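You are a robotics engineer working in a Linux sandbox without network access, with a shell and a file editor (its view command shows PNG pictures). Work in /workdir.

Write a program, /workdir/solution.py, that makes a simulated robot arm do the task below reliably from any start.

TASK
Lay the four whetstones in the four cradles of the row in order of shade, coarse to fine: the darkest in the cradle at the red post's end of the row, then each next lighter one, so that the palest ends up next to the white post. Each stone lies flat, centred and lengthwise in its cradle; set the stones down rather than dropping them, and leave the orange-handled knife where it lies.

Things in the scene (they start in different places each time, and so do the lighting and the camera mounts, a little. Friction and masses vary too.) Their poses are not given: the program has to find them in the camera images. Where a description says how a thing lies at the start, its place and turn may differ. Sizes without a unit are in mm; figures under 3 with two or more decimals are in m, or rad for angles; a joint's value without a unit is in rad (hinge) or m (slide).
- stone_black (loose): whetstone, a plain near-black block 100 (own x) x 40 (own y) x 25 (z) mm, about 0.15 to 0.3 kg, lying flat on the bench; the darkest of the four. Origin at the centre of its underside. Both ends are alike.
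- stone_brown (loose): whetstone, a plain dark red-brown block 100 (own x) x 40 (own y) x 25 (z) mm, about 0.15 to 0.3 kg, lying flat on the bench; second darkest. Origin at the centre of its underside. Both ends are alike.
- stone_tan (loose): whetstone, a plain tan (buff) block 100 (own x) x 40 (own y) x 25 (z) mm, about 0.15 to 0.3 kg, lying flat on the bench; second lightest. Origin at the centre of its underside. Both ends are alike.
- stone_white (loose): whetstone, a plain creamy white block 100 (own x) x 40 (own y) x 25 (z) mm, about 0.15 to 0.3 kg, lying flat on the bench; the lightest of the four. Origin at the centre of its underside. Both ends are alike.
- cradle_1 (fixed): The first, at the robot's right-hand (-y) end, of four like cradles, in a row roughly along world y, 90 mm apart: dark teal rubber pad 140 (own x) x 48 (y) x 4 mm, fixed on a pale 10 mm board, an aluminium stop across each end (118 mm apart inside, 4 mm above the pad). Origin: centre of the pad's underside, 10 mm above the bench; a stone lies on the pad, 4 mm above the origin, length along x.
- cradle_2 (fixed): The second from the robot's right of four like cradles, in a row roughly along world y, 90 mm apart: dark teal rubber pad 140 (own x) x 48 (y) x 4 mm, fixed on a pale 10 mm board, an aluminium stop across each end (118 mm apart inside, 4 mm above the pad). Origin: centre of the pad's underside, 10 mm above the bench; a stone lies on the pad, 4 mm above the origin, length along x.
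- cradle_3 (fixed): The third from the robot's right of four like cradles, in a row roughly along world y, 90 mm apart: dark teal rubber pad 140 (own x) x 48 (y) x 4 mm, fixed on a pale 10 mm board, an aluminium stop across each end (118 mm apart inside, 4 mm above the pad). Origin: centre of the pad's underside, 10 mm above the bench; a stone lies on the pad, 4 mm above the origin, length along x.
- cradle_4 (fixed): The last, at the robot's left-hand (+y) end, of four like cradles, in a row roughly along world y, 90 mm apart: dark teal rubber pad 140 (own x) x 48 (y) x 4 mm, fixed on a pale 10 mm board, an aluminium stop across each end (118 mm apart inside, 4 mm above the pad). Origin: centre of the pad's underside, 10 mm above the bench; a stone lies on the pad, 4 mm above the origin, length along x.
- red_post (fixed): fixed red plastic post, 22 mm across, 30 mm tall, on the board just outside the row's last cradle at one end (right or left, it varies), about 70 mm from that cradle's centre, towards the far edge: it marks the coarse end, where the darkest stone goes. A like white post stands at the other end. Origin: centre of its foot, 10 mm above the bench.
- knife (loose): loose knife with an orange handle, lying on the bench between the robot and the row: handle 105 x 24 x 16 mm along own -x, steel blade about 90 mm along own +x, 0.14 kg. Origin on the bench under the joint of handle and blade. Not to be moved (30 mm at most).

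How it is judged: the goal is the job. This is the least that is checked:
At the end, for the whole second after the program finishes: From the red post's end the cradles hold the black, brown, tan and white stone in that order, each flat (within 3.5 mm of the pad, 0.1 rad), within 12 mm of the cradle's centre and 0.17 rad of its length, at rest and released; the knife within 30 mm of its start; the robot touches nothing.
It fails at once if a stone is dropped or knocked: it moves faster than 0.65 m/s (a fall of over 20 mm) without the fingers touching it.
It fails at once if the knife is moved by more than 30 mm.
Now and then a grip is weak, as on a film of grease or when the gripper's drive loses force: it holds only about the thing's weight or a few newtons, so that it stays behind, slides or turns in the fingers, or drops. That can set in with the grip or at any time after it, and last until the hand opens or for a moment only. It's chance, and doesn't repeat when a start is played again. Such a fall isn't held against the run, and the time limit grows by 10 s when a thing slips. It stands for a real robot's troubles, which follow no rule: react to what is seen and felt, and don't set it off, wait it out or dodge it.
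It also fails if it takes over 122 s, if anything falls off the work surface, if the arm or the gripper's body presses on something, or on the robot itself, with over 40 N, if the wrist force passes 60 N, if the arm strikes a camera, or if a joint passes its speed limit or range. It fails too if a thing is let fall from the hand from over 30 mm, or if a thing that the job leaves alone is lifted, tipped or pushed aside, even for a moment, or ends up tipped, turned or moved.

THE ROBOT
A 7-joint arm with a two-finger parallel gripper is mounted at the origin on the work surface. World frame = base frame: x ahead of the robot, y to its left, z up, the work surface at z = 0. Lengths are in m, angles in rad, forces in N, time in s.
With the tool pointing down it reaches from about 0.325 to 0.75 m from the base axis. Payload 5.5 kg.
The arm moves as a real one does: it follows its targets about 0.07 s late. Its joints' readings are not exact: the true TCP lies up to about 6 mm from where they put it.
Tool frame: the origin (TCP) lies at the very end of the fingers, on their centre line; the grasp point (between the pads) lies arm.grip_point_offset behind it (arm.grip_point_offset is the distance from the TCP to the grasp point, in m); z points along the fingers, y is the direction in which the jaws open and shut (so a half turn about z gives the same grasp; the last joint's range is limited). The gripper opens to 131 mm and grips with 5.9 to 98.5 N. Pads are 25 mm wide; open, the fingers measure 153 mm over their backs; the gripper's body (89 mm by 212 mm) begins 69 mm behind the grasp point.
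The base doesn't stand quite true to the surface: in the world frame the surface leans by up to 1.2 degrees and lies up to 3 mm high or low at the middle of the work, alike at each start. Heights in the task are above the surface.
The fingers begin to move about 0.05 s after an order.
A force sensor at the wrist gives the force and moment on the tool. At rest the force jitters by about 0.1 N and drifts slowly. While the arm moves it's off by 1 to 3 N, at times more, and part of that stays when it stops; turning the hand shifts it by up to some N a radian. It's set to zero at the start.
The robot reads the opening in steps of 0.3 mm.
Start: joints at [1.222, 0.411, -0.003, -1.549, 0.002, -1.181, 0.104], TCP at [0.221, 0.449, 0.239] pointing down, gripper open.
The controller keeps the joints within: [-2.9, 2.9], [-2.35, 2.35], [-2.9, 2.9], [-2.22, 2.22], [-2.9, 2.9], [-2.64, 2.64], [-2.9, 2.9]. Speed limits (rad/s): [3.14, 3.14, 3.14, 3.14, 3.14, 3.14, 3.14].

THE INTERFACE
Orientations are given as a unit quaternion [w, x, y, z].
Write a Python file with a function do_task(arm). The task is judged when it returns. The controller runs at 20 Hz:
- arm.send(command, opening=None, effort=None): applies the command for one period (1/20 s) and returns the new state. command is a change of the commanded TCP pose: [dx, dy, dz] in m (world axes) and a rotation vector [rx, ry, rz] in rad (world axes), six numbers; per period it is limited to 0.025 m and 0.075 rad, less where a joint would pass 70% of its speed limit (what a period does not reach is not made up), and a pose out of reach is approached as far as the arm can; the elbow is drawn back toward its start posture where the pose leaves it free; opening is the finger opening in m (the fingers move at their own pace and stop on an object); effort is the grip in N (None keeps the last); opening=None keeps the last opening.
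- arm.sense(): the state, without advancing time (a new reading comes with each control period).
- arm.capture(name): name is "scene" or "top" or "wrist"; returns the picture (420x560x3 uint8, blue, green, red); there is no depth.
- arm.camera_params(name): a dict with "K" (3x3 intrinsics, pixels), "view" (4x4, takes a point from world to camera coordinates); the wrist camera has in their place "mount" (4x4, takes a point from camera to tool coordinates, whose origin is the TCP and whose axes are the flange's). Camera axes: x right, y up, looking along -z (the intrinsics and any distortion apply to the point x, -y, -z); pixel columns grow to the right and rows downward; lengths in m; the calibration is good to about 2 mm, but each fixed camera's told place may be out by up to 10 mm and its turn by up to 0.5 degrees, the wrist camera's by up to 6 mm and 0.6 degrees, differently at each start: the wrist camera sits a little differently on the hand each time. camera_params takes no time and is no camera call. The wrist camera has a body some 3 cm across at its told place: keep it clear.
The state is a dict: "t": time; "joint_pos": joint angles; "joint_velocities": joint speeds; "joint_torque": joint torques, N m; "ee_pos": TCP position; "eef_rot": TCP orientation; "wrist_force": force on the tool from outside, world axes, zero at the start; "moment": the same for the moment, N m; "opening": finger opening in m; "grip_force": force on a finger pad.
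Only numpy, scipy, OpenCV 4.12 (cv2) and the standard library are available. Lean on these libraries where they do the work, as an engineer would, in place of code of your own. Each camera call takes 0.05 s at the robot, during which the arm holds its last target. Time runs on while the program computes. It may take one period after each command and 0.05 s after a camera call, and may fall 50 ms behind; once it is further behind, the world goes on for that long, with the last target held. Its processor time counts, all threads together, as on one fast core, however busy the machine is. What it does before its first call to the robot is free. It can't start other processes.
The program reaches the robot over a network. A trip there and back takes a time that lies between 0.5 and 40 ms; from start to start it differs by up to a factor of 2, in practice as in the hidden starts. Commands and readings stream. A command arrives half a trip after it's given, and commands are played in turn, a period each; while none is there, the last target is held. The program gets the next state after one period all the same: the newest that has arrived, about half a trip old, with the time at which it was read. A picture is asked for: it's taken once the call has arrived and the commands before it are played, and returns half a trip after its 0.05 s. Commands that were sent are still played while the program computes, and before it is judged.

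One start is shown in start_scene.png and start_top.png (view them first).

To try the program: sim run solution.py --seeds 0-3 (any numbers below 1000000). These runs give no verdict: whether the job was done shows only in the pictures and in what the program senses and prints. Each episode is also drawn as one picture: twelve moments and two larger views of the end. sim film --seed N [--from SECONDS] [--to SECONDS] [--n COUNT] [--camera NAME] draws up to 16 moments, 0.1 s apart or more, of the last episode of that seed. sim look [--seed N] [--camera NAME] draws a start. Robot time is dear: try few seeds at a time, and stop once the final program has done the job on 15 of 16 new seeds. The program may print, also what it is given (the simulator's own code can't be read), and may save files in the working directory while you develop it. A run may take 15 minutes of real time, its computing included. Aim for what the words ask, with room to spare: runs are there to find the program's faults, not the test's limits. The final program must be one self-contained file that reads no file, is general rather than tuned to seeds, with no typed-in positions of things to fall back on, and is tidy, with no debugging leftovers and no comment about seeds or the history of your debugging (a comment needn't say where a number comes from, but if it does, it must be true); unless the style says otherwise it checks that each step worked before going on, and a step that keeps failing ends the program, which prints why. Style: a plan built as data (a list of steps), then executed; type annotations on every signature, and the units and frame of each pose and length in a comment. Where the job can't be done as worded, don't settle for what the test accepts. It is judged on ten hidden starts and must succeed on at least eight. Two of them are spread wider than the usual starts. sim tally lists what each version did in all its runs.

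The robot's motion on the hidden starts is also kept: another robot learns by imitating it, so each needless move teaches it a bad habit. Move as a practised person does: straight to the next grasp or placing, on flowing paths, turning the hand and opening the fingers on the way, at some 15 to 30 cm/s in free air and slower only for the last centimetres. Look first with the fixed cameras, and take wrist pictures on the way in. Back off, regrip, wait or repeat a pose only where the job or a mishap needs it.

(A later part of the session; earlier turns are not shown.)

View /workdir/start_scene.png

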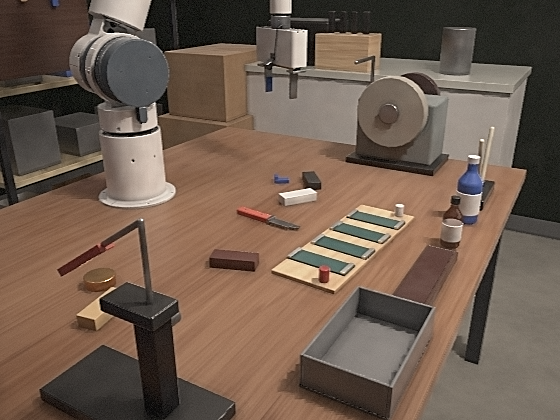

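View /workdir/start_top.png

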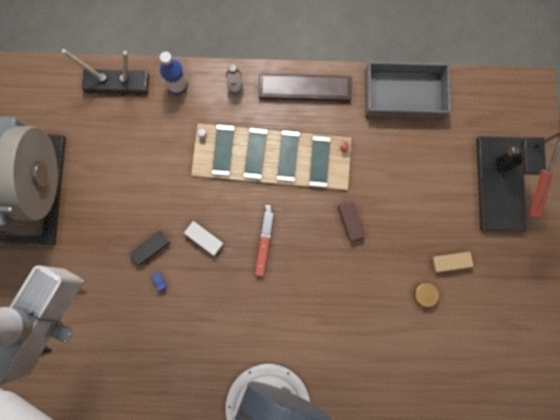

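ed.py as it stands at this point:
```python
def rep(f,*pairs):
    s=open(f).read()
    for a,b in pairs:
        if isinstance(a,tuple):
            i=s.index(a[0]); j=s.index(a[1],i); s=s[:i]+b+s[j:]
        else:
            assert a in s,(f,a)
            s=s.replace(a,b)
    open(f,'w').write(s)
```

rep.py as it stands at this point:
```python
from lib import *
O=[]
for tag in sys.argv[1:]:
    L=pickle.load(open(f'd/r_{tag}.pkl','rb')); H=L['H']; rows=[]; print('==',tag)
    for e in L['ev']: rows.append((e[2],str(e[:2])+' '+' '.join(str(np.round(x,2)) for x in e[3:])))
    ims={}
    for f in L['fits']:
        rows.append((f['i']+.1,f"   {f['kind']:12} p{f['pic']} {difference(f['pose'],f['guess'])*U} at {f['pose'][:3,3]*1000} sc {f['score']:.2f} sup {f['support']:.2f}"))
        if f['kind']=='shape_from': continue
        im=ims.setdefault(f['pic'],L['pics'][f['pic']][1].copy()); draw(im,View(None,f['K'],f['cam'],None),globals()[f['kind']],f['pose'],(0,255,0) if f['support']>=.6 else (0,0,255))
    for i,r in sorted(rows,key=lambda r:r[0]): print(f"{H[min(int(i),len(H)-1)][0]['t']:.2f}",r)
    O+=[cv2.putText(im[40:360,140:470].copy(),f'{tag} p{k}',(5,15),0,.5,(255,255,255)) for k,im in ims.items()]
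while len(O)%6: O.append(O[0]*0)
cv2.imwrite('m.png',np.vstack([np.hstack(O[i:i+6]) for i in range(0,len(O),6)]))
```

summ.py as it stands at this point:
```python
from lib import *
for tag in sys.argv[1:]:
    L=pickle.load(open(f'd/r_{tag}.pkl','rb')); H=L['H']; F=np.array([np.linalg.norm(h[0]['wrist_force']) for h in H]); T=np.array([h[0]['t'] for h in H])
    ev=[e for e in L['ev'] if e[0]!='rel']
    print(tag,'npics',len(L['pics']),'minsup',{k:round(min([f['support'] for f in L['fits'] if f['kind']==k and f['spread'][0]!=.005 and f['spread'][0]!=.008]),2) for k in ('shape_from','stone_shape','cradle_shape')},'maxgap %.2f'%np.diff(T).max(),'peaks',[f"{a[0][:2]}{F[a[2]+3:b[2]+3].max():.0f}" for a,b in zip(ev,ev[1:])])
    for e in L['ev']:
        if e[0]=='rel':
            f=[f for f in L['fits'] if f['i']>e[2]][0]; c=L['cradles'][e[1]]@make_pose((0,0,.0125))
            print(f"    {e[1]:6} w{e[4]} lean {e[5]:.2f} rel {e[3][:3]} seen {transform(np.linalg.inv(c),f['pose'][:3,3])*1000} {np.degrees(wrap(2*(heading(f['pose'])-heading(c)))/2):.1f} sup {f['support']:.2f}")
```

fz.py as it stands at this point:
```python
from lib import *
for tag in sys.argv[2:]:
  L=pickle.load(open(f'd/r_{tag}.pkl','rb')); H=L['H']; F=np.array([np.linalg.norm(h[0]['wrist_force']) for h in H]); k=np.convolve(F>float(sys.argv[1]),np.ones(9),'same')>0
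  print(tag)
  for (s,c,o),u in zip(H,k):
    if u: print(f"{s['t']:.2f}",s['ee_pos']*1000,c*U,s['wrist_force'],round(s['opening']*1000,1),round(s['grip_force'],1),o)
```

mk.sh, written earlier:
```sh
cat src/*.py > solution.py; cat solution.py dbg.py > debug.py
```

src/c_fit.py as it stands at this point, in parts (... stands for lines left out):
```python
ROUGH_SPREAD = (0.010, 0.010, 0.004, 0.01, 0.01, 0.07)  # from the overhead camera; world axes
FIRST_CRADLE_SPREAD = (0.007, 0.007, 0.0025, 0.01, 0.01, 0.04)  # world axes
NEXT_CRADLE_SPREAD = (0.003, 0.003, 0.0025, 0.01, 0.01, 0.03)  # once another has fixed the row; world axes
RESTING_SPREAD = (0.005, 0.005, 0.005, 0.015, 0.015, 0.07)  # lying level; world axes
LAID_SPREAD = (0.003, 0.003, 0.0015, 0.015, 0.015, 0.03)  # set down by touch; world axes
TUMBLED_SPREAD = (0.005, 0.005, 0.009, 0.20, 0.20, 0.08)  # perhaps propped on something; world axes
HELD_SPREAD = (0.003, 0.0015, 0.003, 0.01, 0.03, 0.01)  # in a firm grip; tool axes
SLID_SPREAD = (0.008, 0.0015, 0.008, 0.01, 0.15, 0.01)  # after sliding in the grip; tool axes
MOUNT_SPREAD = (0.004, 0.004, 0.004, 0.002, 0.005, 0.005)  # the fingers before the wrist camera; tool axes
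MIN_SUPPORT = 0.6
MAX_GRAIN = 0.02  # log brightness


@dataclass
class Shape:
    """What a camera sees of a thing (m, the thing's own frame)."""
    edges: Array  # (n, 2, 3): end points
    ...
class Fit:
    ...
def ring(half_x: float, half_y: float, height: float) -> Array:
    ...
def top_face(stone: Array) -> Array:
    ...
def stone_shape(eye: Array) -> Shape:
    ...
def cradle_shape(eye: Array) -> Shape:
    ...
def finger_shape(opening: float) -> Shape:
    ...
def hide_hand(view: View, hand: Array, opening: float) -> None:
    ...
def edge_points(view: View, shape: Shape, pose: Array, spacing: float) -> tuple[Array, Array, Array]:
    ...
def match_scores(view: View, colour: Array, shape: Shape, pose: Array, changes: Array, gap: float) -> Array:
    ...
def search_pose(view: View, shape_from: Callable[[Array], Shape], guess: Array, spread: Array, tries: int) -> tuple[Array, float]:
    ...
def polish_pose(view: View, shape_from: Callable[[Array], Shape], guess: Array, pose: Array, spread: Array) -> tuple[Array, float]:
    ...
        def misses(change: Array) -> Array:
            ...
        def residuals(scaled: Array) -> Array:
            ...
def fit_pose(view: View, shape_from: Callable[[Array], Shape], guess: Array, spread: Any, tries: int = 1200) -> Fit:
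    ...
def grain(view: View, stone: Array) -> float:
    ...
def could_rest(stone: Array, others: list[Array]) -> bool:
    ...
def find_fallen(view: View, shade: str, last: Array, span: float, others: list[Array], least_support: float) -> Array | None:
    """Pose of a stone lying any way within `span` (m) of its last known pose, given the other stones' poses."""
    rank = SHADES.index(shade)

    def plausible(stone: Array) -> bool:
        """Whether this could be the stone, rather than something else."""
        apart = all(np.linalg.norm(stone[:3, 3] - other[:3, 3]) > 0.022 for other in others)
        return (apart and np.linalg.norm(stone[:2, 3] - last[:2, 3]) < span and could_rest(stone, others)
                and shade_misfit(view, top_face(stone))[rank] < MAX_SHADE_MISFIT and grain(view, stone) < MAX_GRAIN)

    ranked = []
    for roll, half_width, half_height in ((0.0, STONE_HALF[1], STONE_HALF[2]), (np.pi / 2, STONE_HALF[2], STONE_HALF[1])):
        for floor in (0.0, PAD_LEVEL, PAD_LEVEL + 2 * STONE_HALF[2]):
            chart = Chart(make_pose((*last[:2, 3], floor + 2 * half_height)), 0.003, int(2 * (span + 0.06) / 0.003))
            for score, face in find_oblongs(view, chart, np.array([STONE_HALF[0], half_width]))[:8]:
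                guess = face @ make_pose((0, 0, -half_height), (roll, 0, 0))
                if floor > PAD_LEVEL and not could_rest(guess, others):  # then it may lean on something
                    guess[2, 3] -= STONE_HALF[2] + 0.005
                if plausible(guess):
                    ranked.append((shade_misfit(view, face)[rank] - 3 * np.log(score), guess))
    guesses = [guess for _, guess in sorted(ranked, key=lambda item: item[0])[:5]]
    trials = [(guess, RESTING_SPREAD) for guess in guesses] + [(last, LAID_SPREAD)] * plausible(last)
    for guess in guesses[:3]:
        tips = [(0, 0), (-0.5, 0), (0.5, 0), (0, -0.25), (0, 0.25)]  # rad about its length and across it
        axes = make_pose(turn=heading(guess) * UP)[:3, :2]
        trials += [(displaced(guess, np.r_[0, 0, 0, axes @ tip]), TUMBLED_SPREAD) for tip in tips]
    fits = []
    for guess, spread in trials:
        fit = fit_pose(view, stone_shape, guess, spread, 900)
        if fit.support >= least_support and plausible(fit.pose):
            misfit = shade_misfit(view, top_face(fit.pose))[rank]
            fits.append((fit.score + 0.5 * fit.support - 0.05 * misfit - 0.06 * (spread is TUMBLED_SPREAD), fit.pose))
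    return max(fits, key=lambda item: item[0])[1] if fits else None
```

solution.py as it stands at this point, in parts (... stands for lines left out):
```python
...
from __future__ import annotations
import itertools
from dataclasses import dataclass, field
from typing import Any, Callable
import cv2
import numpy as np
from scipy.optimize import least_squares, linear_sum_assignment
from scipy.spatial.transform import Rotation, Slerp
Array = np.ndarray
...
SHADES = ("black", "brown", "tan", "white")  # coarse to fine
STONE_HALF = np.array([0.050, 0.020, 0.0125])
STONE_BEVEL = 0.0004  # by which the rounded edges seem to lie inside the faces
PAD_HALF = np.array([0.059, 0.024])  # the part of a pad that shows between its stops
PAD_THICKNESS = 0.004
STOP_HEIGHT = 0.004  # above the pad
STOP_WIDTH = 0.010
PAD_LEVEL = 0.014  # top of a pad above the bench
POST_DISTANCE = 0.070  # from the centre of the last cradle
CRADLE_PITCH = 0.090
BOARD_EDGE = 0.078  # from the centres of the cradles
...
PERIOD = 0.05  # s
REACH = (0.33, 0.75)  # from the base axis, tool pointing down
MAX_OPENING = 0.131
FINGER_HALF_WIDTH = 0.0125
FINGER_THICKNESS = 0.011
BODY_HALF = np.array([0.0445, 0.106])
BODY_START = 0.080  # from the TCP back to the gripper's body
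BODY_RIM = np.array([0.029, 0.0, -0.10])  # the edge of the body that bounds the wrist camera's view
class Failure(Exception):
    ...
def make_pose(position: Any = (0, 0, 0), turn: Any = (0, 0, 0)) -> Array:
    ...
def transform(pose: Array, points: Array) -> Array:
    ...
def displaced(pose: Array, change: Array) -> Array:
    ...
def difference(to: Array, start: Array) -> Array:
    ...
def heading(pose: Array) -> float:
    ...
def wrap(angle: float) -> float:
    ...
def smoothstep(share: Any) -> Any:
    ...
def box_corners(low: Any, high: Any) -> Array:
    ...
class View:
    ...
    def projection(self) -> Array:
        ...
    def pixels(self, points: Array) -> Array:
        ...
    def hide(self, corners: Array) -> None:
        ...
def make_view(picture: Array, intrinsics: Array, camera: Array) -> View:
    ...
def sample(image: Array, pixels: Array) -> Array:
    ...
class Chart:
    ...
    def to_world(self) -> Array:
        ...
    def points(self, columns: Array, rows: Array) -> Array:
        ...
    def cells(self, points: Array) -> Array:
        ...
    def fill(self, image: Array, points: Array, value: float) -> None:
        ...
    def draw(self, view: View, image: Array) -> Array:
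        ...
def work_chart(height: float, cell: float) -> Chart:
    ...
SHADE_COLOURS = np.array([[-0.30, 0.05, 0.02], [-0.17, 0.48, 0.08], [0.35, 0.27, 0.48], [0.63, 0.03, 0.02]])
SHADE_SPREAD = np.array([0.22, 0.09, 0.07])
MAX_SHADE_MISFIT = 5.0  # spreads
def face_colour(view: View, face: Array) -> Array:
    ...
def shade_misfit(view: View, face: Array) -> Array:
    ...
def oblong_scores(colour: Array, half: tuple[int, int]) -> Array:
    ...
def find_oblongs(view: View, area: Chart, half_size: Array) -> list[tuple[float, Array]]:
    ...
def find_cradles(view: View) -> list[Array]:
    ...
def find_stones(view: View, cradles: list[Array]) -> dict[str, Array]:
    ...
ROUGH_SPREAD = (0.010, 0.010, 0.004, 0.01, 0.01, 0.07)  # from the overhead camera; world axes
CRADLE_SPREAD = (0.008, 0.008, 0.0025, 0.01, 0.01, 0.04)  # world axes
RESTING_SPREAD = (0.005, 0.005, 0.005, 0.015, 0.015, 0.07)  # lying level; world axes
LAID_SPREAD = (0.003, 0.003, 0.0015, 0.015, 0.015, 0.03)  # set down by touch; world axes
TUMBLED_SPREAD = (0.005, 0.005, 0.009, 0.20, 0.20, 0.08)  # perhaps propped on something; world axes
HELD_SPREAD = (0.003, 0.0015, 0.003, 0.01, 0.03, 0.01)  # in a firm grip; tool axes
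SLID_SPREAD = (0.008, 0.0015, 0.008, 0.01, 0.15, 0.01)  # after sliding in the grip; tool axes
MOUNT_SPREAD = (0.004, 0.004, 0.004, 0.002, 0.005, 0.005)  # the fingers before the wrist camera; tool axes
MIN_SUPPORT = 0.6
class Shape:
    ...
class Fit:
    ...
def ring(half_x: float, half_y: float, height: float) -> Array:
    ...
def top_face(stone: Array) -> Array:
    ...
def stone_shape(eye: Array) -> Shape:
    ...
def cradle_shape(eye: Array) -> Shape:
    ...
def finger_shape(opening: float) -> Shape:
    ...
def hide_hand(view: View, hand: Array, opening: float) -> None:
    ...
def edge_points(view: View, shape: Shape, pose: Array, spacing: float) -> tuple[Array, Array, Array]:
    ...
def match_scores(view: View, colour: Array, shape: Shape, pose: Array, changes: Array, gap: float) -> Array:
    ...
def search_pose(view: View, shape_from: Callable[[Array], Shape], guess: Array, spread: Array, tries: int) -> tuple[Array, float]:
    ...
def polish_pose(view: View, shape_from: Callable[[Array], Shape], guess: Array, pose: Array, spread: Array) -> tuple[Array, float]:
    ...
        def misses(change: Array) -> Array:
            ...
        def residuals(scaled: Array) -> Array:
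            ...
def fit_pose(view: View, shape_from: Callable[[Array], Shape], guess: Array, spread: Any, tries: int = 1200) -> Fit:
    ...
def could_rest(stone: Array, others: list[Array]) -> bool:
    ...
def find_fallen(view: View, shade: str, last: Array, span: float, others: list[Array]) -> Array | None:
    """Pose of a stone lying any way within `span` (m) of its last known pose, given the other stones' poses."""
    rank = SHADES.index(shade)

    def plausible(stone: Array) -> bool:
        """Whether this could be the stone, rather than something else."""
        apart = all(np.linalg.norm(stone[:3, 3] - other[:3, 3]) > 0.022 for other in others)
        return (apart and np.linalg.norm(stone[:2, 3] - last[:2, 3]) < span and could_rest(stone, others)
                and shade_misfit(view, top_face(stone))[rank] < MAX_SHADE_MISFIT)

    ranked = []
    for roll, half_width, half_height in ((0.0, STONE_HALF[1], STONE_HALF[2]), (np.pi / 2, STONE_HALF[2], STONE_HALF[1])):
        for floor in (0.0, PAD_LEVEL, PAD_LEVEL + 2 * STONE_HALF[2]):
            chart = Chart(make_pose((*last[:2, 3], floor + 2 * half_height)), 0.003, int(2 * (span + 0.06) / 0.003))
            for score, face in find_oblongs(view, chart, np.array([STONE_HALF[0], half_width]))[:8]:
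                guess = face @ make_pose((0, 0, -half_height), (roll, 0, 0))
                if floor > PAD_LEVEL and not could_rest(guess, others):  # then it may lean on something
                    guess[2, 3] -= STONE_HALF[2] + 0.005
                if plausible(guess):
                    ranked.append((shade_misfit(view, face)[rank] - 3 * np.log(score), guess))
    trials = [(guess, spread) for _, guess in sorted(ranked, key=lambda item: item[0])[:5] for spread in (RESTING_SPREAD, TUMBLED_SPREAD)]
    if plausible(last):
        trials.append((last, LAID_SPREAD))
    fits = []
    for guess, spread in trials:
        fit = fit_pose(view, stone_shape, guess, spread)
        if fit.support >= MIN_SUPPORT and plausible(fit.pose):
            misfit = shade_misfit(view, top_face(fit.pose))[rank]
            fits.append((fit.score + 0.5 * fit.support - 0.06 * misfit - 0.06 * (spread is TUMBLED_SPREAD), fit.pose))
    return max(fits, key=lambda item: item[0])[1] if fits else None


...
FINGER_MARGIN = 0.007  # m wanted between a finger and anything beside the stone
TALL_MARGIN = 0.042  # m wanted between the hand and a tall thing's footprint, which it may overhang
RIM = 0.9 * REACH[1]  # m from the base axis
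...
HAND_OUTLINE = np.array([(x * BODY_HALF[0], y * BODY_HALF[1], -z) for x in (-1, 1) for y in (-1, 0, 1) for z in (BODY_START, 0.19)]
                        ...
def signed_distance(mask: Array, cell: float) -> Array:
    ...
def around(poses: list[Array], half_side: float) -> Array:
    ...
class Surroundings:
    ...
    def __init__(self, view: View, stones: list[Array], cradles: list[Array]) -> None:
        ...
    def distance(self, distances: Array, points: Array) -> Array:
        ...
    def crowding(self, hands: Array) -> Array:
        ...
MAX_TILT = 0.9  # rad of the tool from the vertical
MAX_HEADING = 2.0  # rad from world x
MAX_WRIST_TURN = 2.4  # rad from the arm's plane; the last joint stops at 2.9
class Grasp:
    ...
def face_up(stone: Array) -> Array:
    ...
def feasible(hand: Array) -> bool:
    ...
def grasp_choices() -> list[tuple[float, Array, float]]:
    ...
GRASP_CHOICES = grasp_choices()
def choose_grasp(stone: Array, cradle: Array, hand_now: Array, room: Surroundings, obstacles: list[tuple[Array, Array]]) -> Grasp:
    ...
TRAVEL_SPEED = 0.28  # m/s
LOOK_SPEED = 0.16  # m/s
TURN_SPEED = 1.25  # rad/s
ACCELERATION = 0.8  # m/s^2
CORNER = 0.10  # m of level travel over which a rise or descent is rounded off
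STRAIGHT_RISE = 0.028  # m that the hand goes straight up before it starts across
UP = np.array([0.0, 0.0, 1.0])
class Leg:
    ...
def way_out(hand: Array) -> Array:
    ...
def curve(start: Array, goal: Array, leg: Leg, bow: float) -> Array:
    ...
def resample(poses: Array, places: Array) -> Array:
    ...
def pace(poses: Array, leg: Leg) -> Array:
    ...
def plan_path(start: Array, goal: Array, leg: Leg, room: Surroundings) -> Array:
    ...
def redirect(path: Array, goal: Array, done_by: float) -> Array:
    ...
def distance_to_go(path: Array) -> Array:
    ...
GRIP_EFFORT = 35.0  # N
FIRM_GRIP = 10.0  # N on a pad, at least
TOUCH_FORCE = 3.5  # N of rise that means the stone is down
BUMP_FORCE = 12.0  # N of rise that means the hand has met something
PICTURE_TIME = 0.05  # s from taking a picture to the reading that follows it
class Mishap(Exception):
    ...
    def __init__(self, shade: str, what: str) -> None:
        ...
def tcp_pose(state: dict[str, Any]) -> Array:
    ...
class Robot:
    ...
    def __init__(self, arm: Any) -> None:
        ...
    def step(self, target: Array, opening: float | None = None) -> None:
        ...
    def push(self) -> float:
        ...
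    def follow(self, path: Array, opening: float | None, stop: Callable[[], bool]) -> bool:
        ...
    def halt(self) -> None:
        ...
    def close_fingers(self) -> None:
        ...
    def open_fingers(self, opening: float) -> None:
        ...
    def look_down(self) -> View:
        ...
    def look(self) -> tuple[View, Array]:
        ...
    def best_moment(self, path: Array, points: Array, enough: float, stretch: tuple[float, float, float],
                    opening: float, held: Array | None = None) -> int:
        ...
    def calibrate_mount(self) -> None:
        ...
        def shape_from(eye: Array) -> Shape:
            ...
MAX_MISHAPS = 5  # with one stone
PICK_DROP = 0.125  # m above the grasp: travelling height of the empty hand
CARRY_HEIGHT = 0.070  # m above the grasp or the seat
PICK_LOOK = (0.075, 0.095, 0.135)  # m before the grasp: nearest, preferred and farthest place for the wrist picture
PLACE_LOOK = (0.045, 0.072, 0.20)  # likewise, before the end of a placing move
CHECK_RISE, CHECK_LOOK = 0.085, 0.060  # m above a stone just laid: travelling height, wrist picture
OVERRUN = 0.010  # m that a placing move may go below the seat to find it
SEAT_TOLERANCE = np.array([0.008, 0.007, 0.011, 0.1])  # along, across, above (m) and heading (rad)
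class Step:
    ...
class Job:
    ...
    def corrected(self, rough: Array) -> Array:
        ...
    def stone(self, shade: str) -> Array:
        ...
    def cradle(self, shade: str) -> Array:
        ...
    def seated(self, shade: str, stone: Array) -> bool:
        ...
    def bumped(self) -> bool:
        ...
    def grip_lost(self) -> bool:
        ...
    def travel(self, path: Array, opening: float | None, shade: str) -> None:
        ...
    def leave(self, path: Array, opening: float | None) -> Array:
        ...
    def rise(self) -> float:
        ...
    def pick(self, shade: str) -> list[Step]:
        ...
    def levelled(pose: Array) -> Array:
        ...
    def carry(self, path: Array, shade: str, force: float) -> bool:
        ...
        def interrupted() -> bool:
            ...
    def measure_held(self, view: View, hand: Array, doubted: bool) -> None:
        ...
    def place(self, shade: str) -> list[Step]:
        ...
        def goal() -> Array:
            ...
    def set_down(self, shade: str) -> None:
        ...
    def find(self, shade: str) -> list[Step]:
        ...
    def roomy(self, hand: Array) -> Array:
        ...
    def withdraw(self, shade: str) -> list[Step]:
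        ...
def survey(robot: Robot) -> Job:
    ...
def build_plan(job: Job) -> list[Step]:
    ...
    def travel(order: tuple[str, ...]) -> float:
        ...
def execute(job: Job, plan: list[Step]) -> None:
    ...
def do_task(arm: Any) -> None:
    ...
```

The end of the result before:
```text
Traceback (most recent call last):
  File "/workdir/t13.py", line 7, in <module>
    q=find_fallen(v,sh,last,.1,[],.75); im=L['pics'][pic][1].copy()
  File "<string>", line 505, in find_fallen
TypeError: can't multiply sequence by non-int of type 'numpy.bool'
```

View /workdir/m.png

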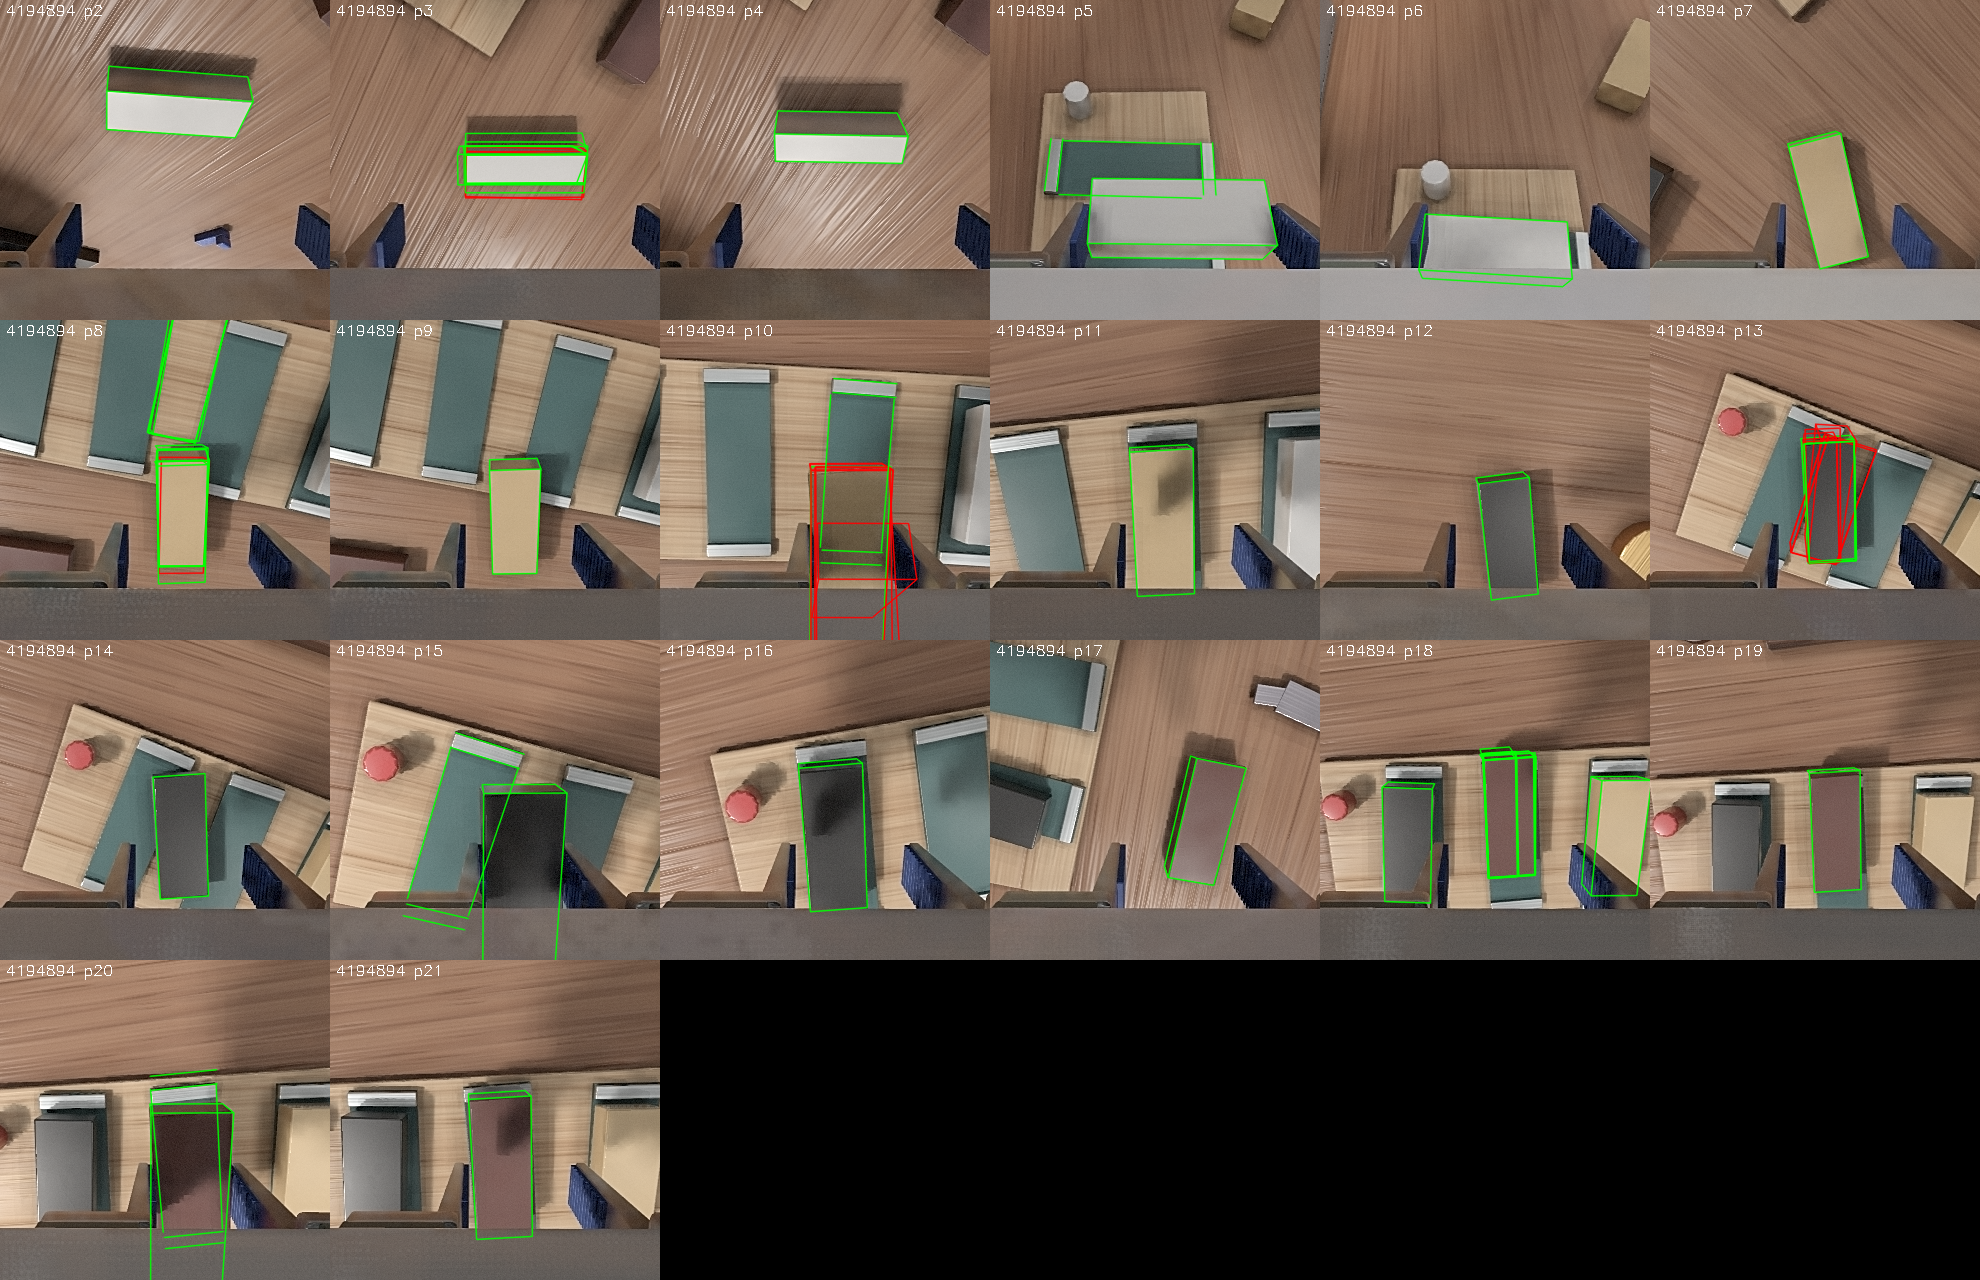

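```bash
cd /workdir; python3 - <<'E'
from ed import rep
rep('src/c_fit.py',(" + [(last, LAID_SPREAD)] * plausible(last)\n","\n    if plausible(last):\n        trials.append((last, LAID_SPREAD))\n"))
E
python3 t13.py
```

View /workdir/m.png

```text
4231128 8 None
4231128 10 None
4231128 12 [557.5 -10.5  19.9] [  0.  -17.6] 0.0191 0.59
4231128 3 [ 643.  -168.    30.7] [-0.4 -0.1] 0.0023 0.55
4194894 3 [511.8 247.1  19.1] [ 0.1 89.5] 0.0017 0.54
4194894 8 [551.4 -46.2  30.2] [14.2 -5.9] 0.0036 0.53
4194894 13 [655.3  63.5  32.1] [-1.1  1.7] 0.0082 0.56
4194894 18 [671.2  17.3  34.6] [0.1 0.1] 0.0083 0.56
3946368 11 [604.7 192.8  23.1] [-0.1 -0.1] 0.0097 0.5
3946483 15 [660.4 107.4  36.3] [-3.9  9.7] 0.0157 0.5
4103596 13 [597.9 209.9  23.9] [ 0.1 -1. ] 0.007 0.53
3851267 6 [ 490.  -358.4   17.9] [-0.1 -0.1] 0.0137 0.54
[ 1.3  4.  14.8 17.5] [ 4.1  9.2 21.6 30.1 63.1] [(0.7, '4117621', 5), (0.8, '3851267', 11), (0.8, '4103598', 3), (2.0, '3946364', 3), (10.2, '4194894', 20)]
```

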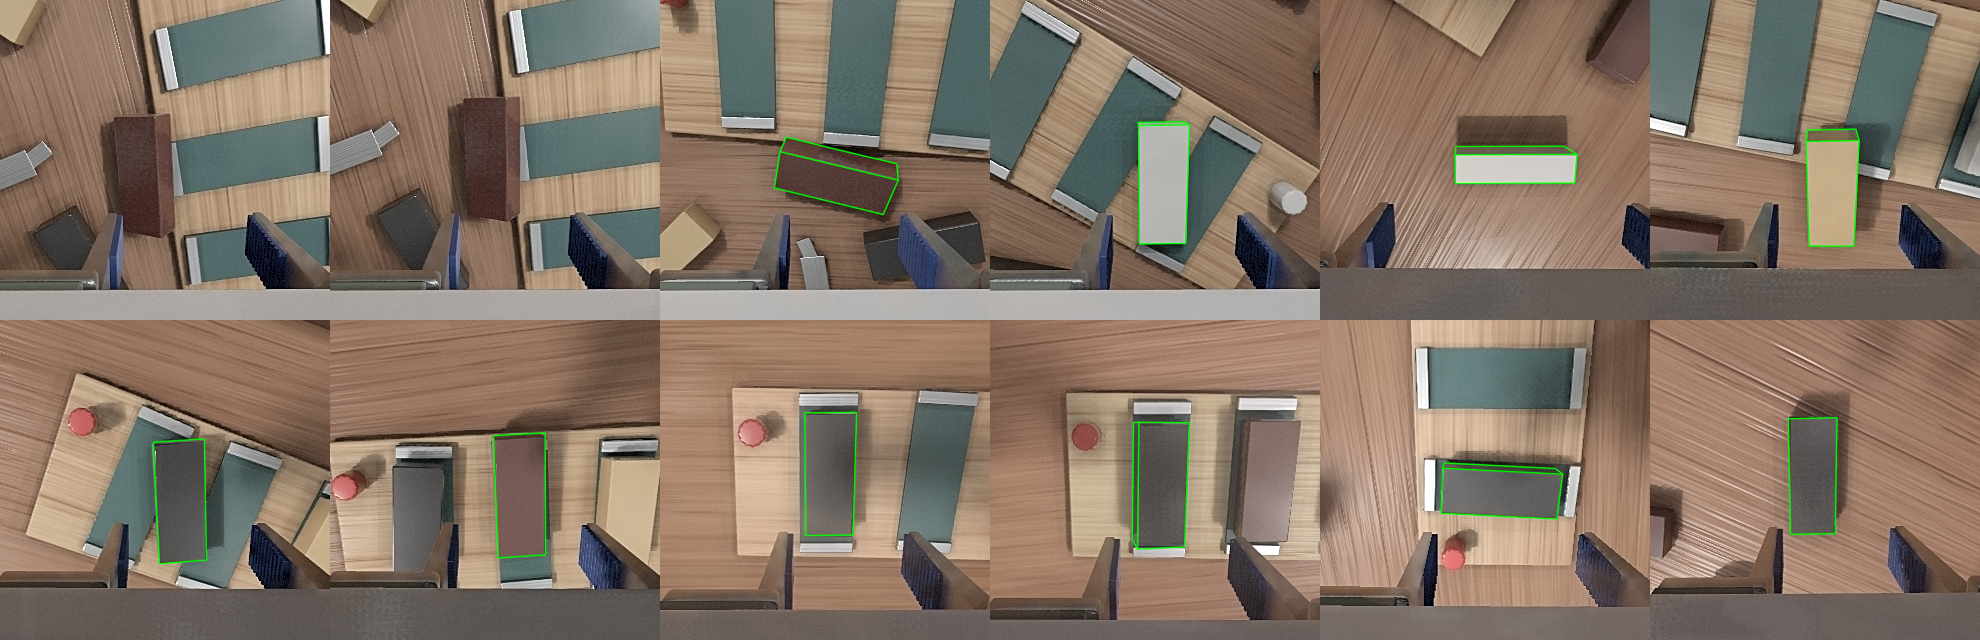

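```bash
cd /workdir; python3 - <<'E'
from ed import rep
rep('src/c_fit.py',("MAX_GRAIN = 0.02  # log brightness","MAX_GRAIN = 0.008  # log brightness; tells the tan stone from the board, which has much the same colour"),
("        return (apart and np.linalg","        wooden = shade == \"tan\" and grain(view, stone) > MAX_GRAIN\n        return (apart and not wooden and np.linalg"),(" and grain(view, stone) < MAX_GRAIN)",")"),("0.06 * (spread is","0.09 * (spread is"))
E
python3 t13.py | head -12; sh mk.sh; (cat debug.py; sed "s/SCEN/['side','edge','diag','stop']/" odd.py) > odd1.py;  (cat debug.py; sed "s/SCEN/['stop','roll','side','diag']/" odd.py) > odd2.py; (sim run odd1.py --seeds 5; sim run odd2.py --seeds 7) | tee out.txt; python3 summ.py $(awk '$1=="log"{print $2}' out.txt)
```

```text
4231128 8 [564.7 -21.   23.2] [ -1.8 -34.1] 0.0337 0.55
4231128 10 [564.6 -20.8  22.4] [ -3.4 -34.2] 0.0328 0.54
4231128 12 [557.5 -10.5  19.9] [  0.  -17.6] 0.0191 0.55
4231128 3 [ 643.  -168.    30.7] [-0.4 -0.1] 0.0023 0.51
4194894 3 [511.8 247.1  19.1] [ 0.1 89.5] 0.0017 0.54
4194894 8 [551.4 -46.2  30.2] [14.2 -5.9] 0.0036 0.58
4194894 13 [655.3  63.5  32.1] [-1.1  1.7] 0.0082 0.57
4194894 18 [671.2  17.3  34.6] [0.1 0.1] 0.0083 0.51
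3946368 11 [604.7 192.8  23.1] [-0.1 -0.1] 0.0097 0.49
3946483 15 [660.4 107.4  36.3] [-3.9  9.7] 0.0157 0.48
4103596 13 [597.9 209.9  23.9] [ 0.1 -1. ] 0.007 0.53
3851267 6 [ 490.  -358.4   17.9] [-0.1 -0.1] 0.0137 0.52
seed 5: ran (59.54 s, 2.67 s of it while the program computed)
  peaks (forces smoothed over 0.04 s; joint_speed as a share of its limit): {'wrist_N': 34.1, 'joint_speed': 0.71}
  printed:
    log 4366831
    9.1 s: the white stone was put down: side
    27.5 s: the tan stone was put down: edge
    40.4 s: the black stone was put down: diag
    52.0 s: the brown stone was put down: stop
    All four stones were seen to lie in their cradles.
seed 5 drawn, picture: /workdir/pics/film_27_5.png
1 run
seed 7: stopped at 25.55 s: the force at the wrist passed 60 N (25.55 s, 1.98 s of it while the program computed)
  peaks (forces smoothed over 0.04 s; joint_speed as a share of its limit): {'wrist_N': 63.35, 'joint_speed': 0.4}
  printed:
    log 4397224
    7.6 s: the white stone was put down: stop
    13.1 s: the white stone does not lie right in its cradle
    21.6 s: the brown stone was put down: roll
seed 7 drawn, picture: /workdir/pics/film_28_7.png
1 run
4366831 npics 22 minsup {'shape_from': 1.0, 'stone_shape': 0.68, 'cradle_shape': 0.92} maxgap 0.74 peaks ['pi11', 'fi3', 'pi6', 'pl8', 'pi40', 'fi4', 'pi5', 'pl21', 'pi53', 'fi3', 'pi4', 'pl7', 'pi22', 'fi3', 'pi5', 'pl11']
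    white  w0.1 lean 0.79 rel [ 3.  -0.8  2.4] seen [ 2.1 -1.4  2.5] -0.1 sup 1.00
    tan    w0.04 lean 0.00 rel [-0.8 -0.4  4.3] seen [-0.9 -0.7  3. ] 0.3 sup 0.94
    black  w0.04 lean 0.00 rel [0.1 2.5 6.5] seen [-0.2  0.7  6. ] -0.5 sup 0.91
    brown  w0.04 lean 0.00 rel [-0.9 -0.7  2.4] seen [1.5 0.1 3.2] -0.3 sup 0.94
4397224 npics 11 minsup {'shape_from': 0.83, 'stone_shape': 0.83, 'cradle_shape': 1.0} maxgap 0.71 peaks ['pi32', 'fi3', 'pi4', 'pl8', 'pi3', 'fi3', 'pi31', 'fi3']
    white  w0.04 lean 0.00 rel [ 3.5 -1.4 12.4] seen [ 3.6 -2.2 11.1] 0.3 sup 0.89
```

```bash
cd /workdir; python3 fz.py 33 4366831; python3 fz.py 28 4397224; python3 rep.py 4397224 | grep -v ' p[369] .*sup 0.[0-6]'
```

View /workdir/m.png

```bash
cd /workdir; sim film --seed 7 --from 24.4 --to 25.5 --n 6 --camera wrist
```

```text
4366831
26.85 [555.8 -53.9  28.5] [ 0.   0.  -1.5  0.   0.   0. ] [ 0.5 -0.1 -1.7] 39.9 34.9 None
26.90 [555.8 -53.9  27. ] [ 0.   0.  -1.5  0.   0.   0. ] [ 0.7  0.  -1.4] 39.9 34.9 None
26.95 [555.8 -53.9  25.5] [ 0.   0.  -1.5  0.   0.   0. ] [ 0.7  0.1 -1.4] 39.9 34.9 None
27.00 [556.5 -54.2  25.3] [ 0.   0.  -1.5  0.   0.   0. ] [-0.6  1.  12.8] 39.9 35.0 None
27.05 [556.5 -54.2  25.1] [0.  0.  3.7 0.  0.  0. ] [-9.9  6.2 38.7] 39.9 35.1 None
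27.10 [556.7 -54.3  25.1] [0. 0. 0. 0. 0. 0.] [-7.2  1.8 28.6] 39.9 35.0 0.068
27.15 [557.1 -54.1  24.3] [0. 0. 0. 0. 0. 0.] [ 0.5 -0.3  0.8] 43.8 0.0 0.068
27.20 [555.7 -53.7  23.7] [0. 0. 0. 0. 0. 0.] [-1.6  0.1 -1.1] 52.6 0.0 0.068
27.25 [557.3 -53.7  24.9] [0. 0. 0. 0. 0. 0.] [ 1.1 -0.1  1. ] 62.2 0.0 0.068
39.78 [642.7  54.8  17.1] [ 0.   0.  -1.5  0.   0.   0. ] [-0.1  0.  -1.6] 39.9 34.9 None
39.83 [643.3  54.8  16.4] [ 0.   0.  -1.5  0.   0.   0. ] [0.7 0.9 7.1] 39.9 34.9 None
39.88 [643.4  54.7  16.3] [0.  0.  3.3 0.  0.  0. ] [-6.8  3.5 26.1] 39.9 34.9 None
39.93 [643.3  54.8  16.3] [0. 0. 0. 0. 0. 0.] [-6.2  2.1 25.3] 39.9 34.9 0.068
39.98 [643.5  55.3  15.4] [0. 0. 0. 0. 0. 0.] [-4.6 17.5 49.3] 43.8 28.5 0.068
40.03 [643.   55.4  15.9] [0. 0. 0. 0. 0. 0.] [-3.6 -3.8  4. ] 52.6 0.0 0.068
40.08 [644.   56.6  16.1] [0. 0. 0. 0. 0. 0.] [ 9.7  0.8 -0.6] 61.9 0.0 0.068
40.13 [643.2  56.   15.9] [0. 0. 0. 0. 0. 0.] [-6.8 11.  17.2] 65.8 8.0 0.068
40.18 [643.   54.3  15.7] [0. 0. 0. 0. 0. 0.] [-1.7  1.6 12.4] 67.3 7.7 None
4397224
3.02 [408.4 275.   15.1] [ 0.   0.  -1.8  0.  -0.  -0. ] [-0.3 -0.7 -0.3] 60.1 0.0 0.06
3.07 [408.5 274.9  12.9] [0. 0. 0. 0. 0. 0.] [ 0.4 -0.6 -0.3] 60.1 0.0 0.0
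3.12 [408.2 274.7  11.5] [0. 0. 0. 0. 0. 0.] [ 0.3 -0.9 -0.9] 57.2 0.0 0.0
3.17 [408.1 274.5  11.2] [0. 0. 0. 0. 0. 0.] [ 0.  -0.6  0.2] 49.0 0.0 0.0
3.22 [408.  274.1  10.7] [0. 0. 0. 0. 0. 0.] [-3.5  3.5 31.9] 39.9 35.3 0.0
3.27 [408.2 274.2  10.8] [ 0.   0.   2.3  0.  -0.  -0. ] [-3.   1.  18.3] 39.9 35.0 None
3.32 [408.2 274.2  10.8] [ 0.   0.   3.9  0.  -0.  -0. ] [-1.2  0.8  6.2] 39.9 35.0 None
3.37 [407.6 273.6  11.5] [ 0.  -0.   5.9  0.  -0.  -0. ] [ 0.2 -0.5 -3.5] 39.9 35.0 None
3.42 [406.7 272.9  15.5] [ 0.   0.   7.9  0.  -0.  -0. ] [-1.2 -0.4 -2.8] 39.9 35.0 None
20.92 [571.1 -21.5  25.5] [ 0.   0.  -1.5  0.   0.   0. ] [-0.2  0.1 -1.2] 39.9 34.9 None
20.97 [571.1 -21.5  24. ] [ 0.   0.  -1.5  0.   0.   0. ] [-0.1  0.2 -1.4] 39.9 34.9 None
21.02 [571.1 -21.5  22.5] [ 0.   0.  -1.5  0.   0.   0. ] [ 0.1  0.4 -1.7] 39.9 34.9 None
21.07 [571.3 -21.5  21.5] [ 0.   0.  -1.5  0.   0.   0. ] [-5.2  2.2 16.6] 39.9 35.0 None
21.12 [572.2 -21.8  21.4] [0.  0.  4.6 0.  0.  0. ] [-6.4  4.  30. ] 39.9 35.0 None
21.17 [572.5 -21.9  21.4] [0. 0. 0. 0. 0. 0.] [-3.7  0.1 16.6] 39.9 35.0 0.068
21.22 [572.5 -21.6  21.2] [0. 0. 0. 0. 0. 0.] [0.9 0.  0.2] 42.5 0.2 0.068
21.27 [571.2 -21.1  20.8] [0. 0. 0. 0. 0. 0.] [-1.2  0.2 -1.4] 51.0 0.0 0.068
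21.32 [571.5 -21.   21.7] [0. 0. 0. 0. 0. 0.] [ 0.  -0.   0.1] 60.9 0.0 0.068
25.28 [555.3 -23.7  26.5] [ 0.7 -0.1 -1.  -0.   0.  -0. ] [-0.2 -0.1  0.3] 60.1 0.0 0.06
25.33 [556.  -23.9  25.4] [ 0.7 -0.1 -1.  -0.   0.  -0. ] [-0.1  0.7 -0.2] 60.1 0.0 0.06
25.38 [556.6 -24.1  24.3] [ 0.7 -0.1 -1.  -0.   0.  -0. ] [ 0.5 -0.1  0.2] 60.1 0.0 0.06
25.43 [557.  -24.3  23.1] [ 0.7 -0.1 -1.  -0.   0.  -0. ] [-4.4  2.3  8.6] 60.1 4.5 0.06
25.48 [557.2 -24.5  22.7] [ 0.7 -0.1 -1.  -0.   0.  -0. ] [-19.1  10.5  33.4] 60.1 16.5 0.06
25.53 [557.3 -24.6  22.4] [0. 0. 0. 0. 0. 0.] [-35.   20.5  62.7] 60.1 31.2 None
== 4397224
0.45 ('pick', 'white') 
0.45    shape_from   p1 [-0.4 -0.8 -1.9 -0.  -0.  -0. ] at [-0.4 -0.8 -1.9] sc 0.81 sup 0.83
2.42    stone_shape  p2 [-1.4  3.4  4.6  0.1  0.2 -0.1] at [407.5 275.   17.1] sc 0.78 sup 0.86
7.62 ('find', 'white') 
8.97 ('pick', 'white') 
8.97    stone_shape  p3 [ 1.8  2.5 12.2 -0.2  0.2 -1.8] at [ 660.2 -206.9   38.7] sc 0.75 sup 0.89
8.97    stone_shape  p3 [-5.1 -5.9  8.7  0.1  0.4 -1.8] at [ 662.4 -206.4   42.7] sc 0.76 sup 0.96
8.97    stone_shape  p3 [ 3.1  2.7 14.  -0.5  3.1 -2.1] at [ 661.6 -206.8   40.5] sc 0.76 sup 0.97
8.97    stone_shape  p3 [ 3.   0.2 13.5 15.4  2.6 -2.4] at [ 661.5 -209.2   40. ] sc 0.80 sup 0.89
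8.97    stone_shape  p3 [  2.1   6.5  11.3 -14.1   8.8  -1.1] at [ 660.5 -202.9   37.8] sc 0.75 sup 0.70
8.97    stone_shape  p3 [ 3.4  2.9 14.9  0.3 16.5 -2. ] at [ 661.9 -206.6   41.4] sc 0.77 sup 0.96
8.97    stone_shape  p3 [  2.8   2.4  13.1  -1.8 -10.   -1.9] at [ 661.2 -207.    39.6] sc 0.77 sup 0.95
8.97    stone_shape  p3 [-5.5 -6.6  7.3 -2.4  2.  -1.8] at [ 661.9 -207.1   41.3] sc 0.76 sup 0.94
8.97    stone_shape  p3 [-5.2 -8.8  7.7 14.3  0.7 -1.9] at [ 662.2 -209.2   41.7] sc 0.81 sup 0.87
8.97    stone_shape  p3 [ -3.9  -2.   20.1 -15.2   1.6  -1.8] at [ 663.6 -202.4   54.1] sc 0.76 sup 0.85
8.97    stone_shape  p3 [-4.6 -5.2 10.   3.1 14.4 -1.4] at [ 662.8 -205.7   44. ] sc 0.76 sup 0.96
8.97    stone_shape  p3 [ -5.2  -5.7   8.4   1.3 -12.6  -2.2] at [ 662.2 -206.2   42.4] sc 0.76 sup 0.96
8.97    stone_shape  p3 [11.1  1.9 25.1 -2.7  6.2 -2.2] at [ 660.5 -207.5   37.6] sc 0.74 sup 0.97
8.97    stone_shape  p3 [ 9.9  0.4 24.  18.8  1.9 -2.4] at [ 659.3 -209.    36.5] sc 0.67 sup 0.91
8.97    stone_shape  p3 [ 10.7   2.5  26.2 -28.8   0.7  -1.7] at [ 660.1 -207.    38.7] sc 0.70 sup 0.98
8.97    stone_shape  p3 [11.5  2.2 26.4 -1.5 18.7 -2.3] at [ 661.  -207.2   38.9] sc 0.70 sup 0.97
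8.97    stone_shape  p3 [10.3  1.6 23.  -4.  -4.6 -1.6] at [ 659.7 -207.8   35.5] sc 0.79 sup 0.90
9.49    stone_shape  p4 [ 1.1 -0.1  1.   0.1  0.3 -0. ] at [ 662.3 -207.2   40.6] sc 0.76 sup 0.97
11.19 ('place', 'white') 
11.90    stone_shape  p5 [-3.5 -1.5  2.   0.   2.9  0.1] at [-4.4 -1.5 -3.5] sc 0.54 sup 0.83
11.95    cradle_shape p5 [-1.9  4.3  0.3 -0.  -0.  -0.2] at [ 640.6 -204.2   14.3] sc 0.75 sup 1.00
12.65 ('rel', 'white') [ 3.5 -1.4 12.4 -0.2 -0.3 -0. ] 0.04 0.0
12.65 ('pick', 'brown') 
13.17 ('find', 'white') 
13.17    stone_shape  p6 [-0.  -0.8 -1.4  0.2  0.2  0.3] at [ 644.1 -206.5   37.9] sc 0.70 sup 0.89
14.20 ('pick', 'brown') 
14.20    stone_shape  p7 [ 1.5  0.5  7.1 -0.1  0.2 -1.8] at [ 641.2 -206.6   33.6] sc 0.81 sup 1.00
14.20    stone_shape  p7 [-10.3  -2.4   0.5  -0.   -0.   -1.8] at [ 641.4 -206.6   34.5] sc 0.81 sup 1.00
14.20    stone_shape  p7 [ 4.1  0.4 19.1 -0.1  0.4 -1.8] at [ 640.7 -206.8   31.6] sc 0.71 sup 1.00
14.20    stone_shape  p7 [ 0.4  1.   3.6 -0.1  0.1 -0.4] at [ 640.3 -206.9   23.6] sc 0.44 sup 0.16
14.20    stone_shape  p7 [-6.   5.7  6.8 -0.   0.1  8. ] at [ 642.9 -199.2   48.3] sc 0.47 sup 0.58
14.20    stone_shape  p7 [ 1.4  0.1  6.9 -2.4  0.7 -1.8] at [ 641.  -207.1   33.4] sc 0.81 sup 1.00
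14.20    stone_shape  p7 [ 1.5 -1.   7.5 20.6 -0.  -1.7] at [ 641.1 -208.1   34. ] sc 0.83 sup 1.00
14.20    stone_shape  p7 [  1.7   1.3   8.6 -25.    0.5  -1.7] at [ 641.4 -205.8   35.1] sc 0.81 sup 1.00
14.20    stone_shape  p7 [ 1.5  0.1  7.2 -2.1 14.6 -2. ] at [ 641.1 -207.    33.7] sc 0.82 sup 1.00
14.20    stone_shape  p7 [  1.3  -0.    6.5  -2.9 -13.   -1.4] at [ 640.9 -207.2   33. ] sc 0.81 sup 1.00
14.20    stone_shape  p7 [-10.2  -2.3   0.9   0.6  -0.3  -1.7] at [ 641.5 -206.4   34.9] sc 0.81 sup 0.98
14.20    stone_shape  p7 [-10.1  -4.2   1.5  18.9  -1.   -1.5] at [ 641.6 -208.3   35.5] sc 0.68 sup 1.00
14.20    stone_shape  p7 [ -9.3   1.   11.6 -14.3  -0.4  -1.9] at [ 642.4 -203.1   45.6] sc 0.69 sup 0.80
14.20    stone_shape  p7 [-2.8 -2.5 -0.8  0.8 -4.4 -1.2] at [ 648.9 -206.6   33.2] sc 0.74 sup 0.62
14.20    stone_shape  p7 [-10.4  -2.8  -0.   -2.1 -13.9  -1.5] at [ 641.2 -207.    34. ] sc 0.81 sup 1.00
14.20    stone_shape  p7 [ 4.1 -0.1 19.7 -2.8  1.7 -1.8] at [ 640.7 -207.2   32.2] sc 0.81 sup 1.00
14.20    stone_shape  p7 [ 4.1 -0.8 20.1 21.7  1.  -2. ] at [ 640.8 -208.    32.6] sc 0.81 sup 1.00
14.20    stone_shape  p7 [  4.2   0.7  20.3 -27.5   1.9  -1.5] at [ 640.8 -206.5   32.8] sc 0.74 sup 1.00
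14.20    stone_shape  p7 [ 4.2  0.  20.3 -2.2 15.3 -2.1] at [ 640.9 -207.1   32.8] sc 0.80 sup 1.00
14.20    stone_shape  p7 [  3.8  -0.2  19.   -3.1 -11.6  -1.5] at [ 640.4 -207.3   31.5] sc 0.81 sup 1.00
15.57    stone_shape  p8 [-2.3  7.6  2.4  0.1  0.   0. ] at [ 479.  -355.8   14.9] sc 0.39 sup 0.88
21.67 ('find', 'brown') 
23.07 ('pick', 'brown') 
23.07    stone_shape  p9 [-0.9 -0.8 -1.8 -2.2 -5.5 -1.4] at [564.6 -18.4  24.7] sc 0.50 sup 0.99
23.07    stone_shape  p9 [-13.3   0.4  -7.3  -4.2   6.2  -1.7] at [552.2 -17.2  19.2] sc 0.38 sup 0.82
23.07    stone_shape  p9 [ 1.1  3.7 15.4 -6.5  0.7 -0.7] at [566.5 -13.9  41.9] sc 0.33 sup 0.76
23.07    stone_shape  p9 [ 1.4  3.4 15.5 20.2 -6.2 -0.6] at [566.8 -14.2  42. ] sc 0.32 sup 0.76
23.07    stone_shape  p9 [ 1.6  1.1 11.1 -5.3  0.9 -1.7] at [554.8 -17.3  23.6] sc 0.25 sup 0.70
23.07    stone_shape  p9 [11.4 -0.2 11.2 -2.9 -5.4 -1.4] at [564.6 -18.7  23.7] sc 0.50 sup 0.99
23.07    stone_shape  p9 [-0.9  1.9  4.4 -1.4  5.4 -1.5] at [552.3 -16.6  16.9] sc 0.44 sup 0.81
23.07    stone_shape  p9 [ 1.6 -0.6  6.8  0.  -0.8 -1.9] at [554.7 -19.1  19.3] sc 0.25 sup 0.71
23.07    stone_shape  p9 [ -7.4  -0.6  -0.6 -10.1 -25.4  -0.3] at [552.1 -17.2  19.4] sc 0.40 sup 0.82
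23.07    stone_shape  p9 [ 5.1 -1.9  4.4  3.6 26.5 -1.8] at [564.6 -18.5  24.4] sc 0.44 sup 0.99
24.18    stone_shape  p10 [ 0.4 -0.1  0.3 -0.1  0.1 -0.7] at [565.  -18.8  24.1] sc 0.62 sup 0.93
```

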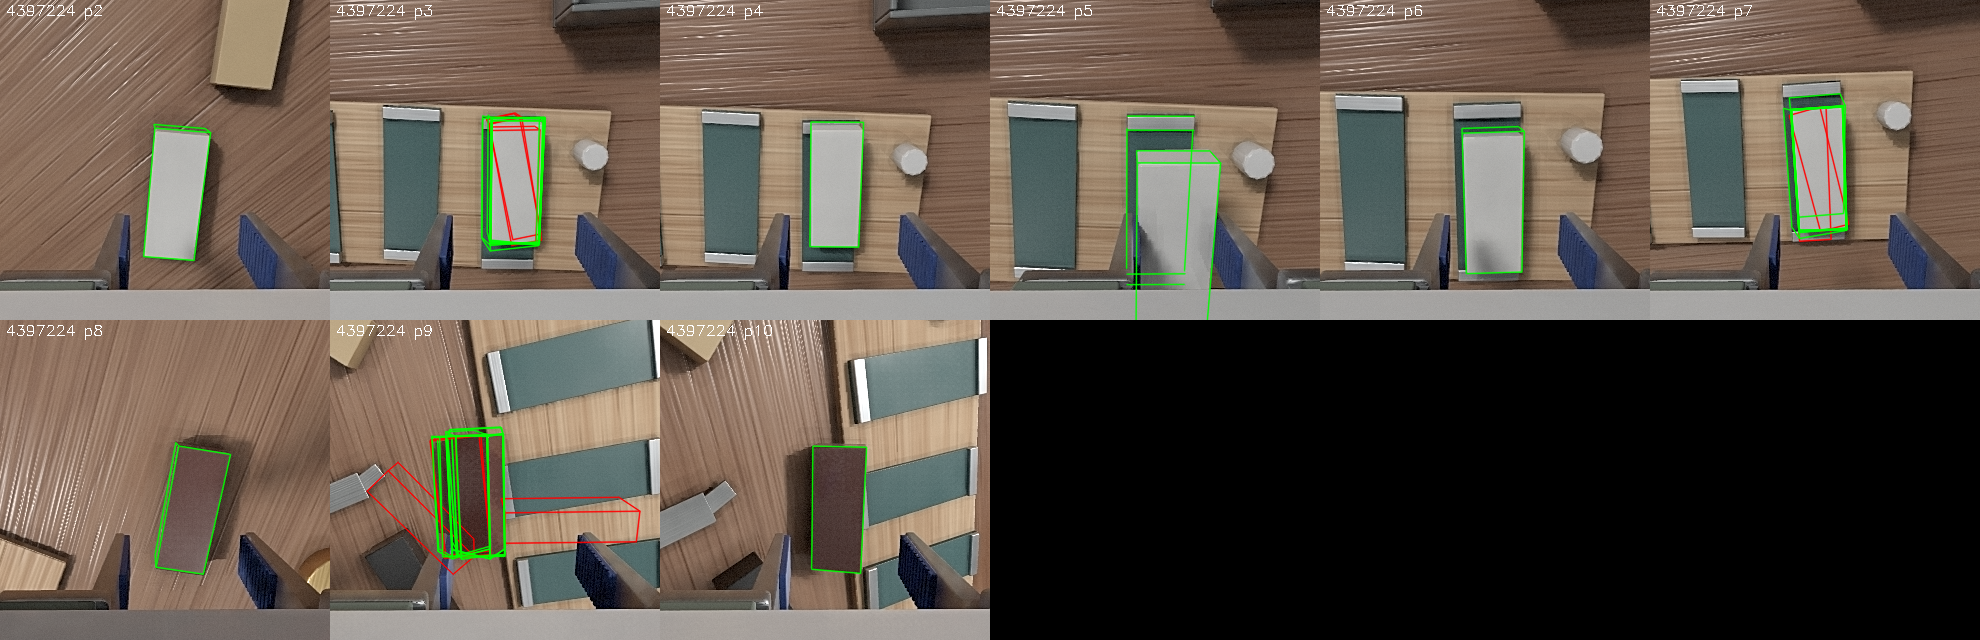

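```text
picture: /workdir/pics/part_0_7.png
```

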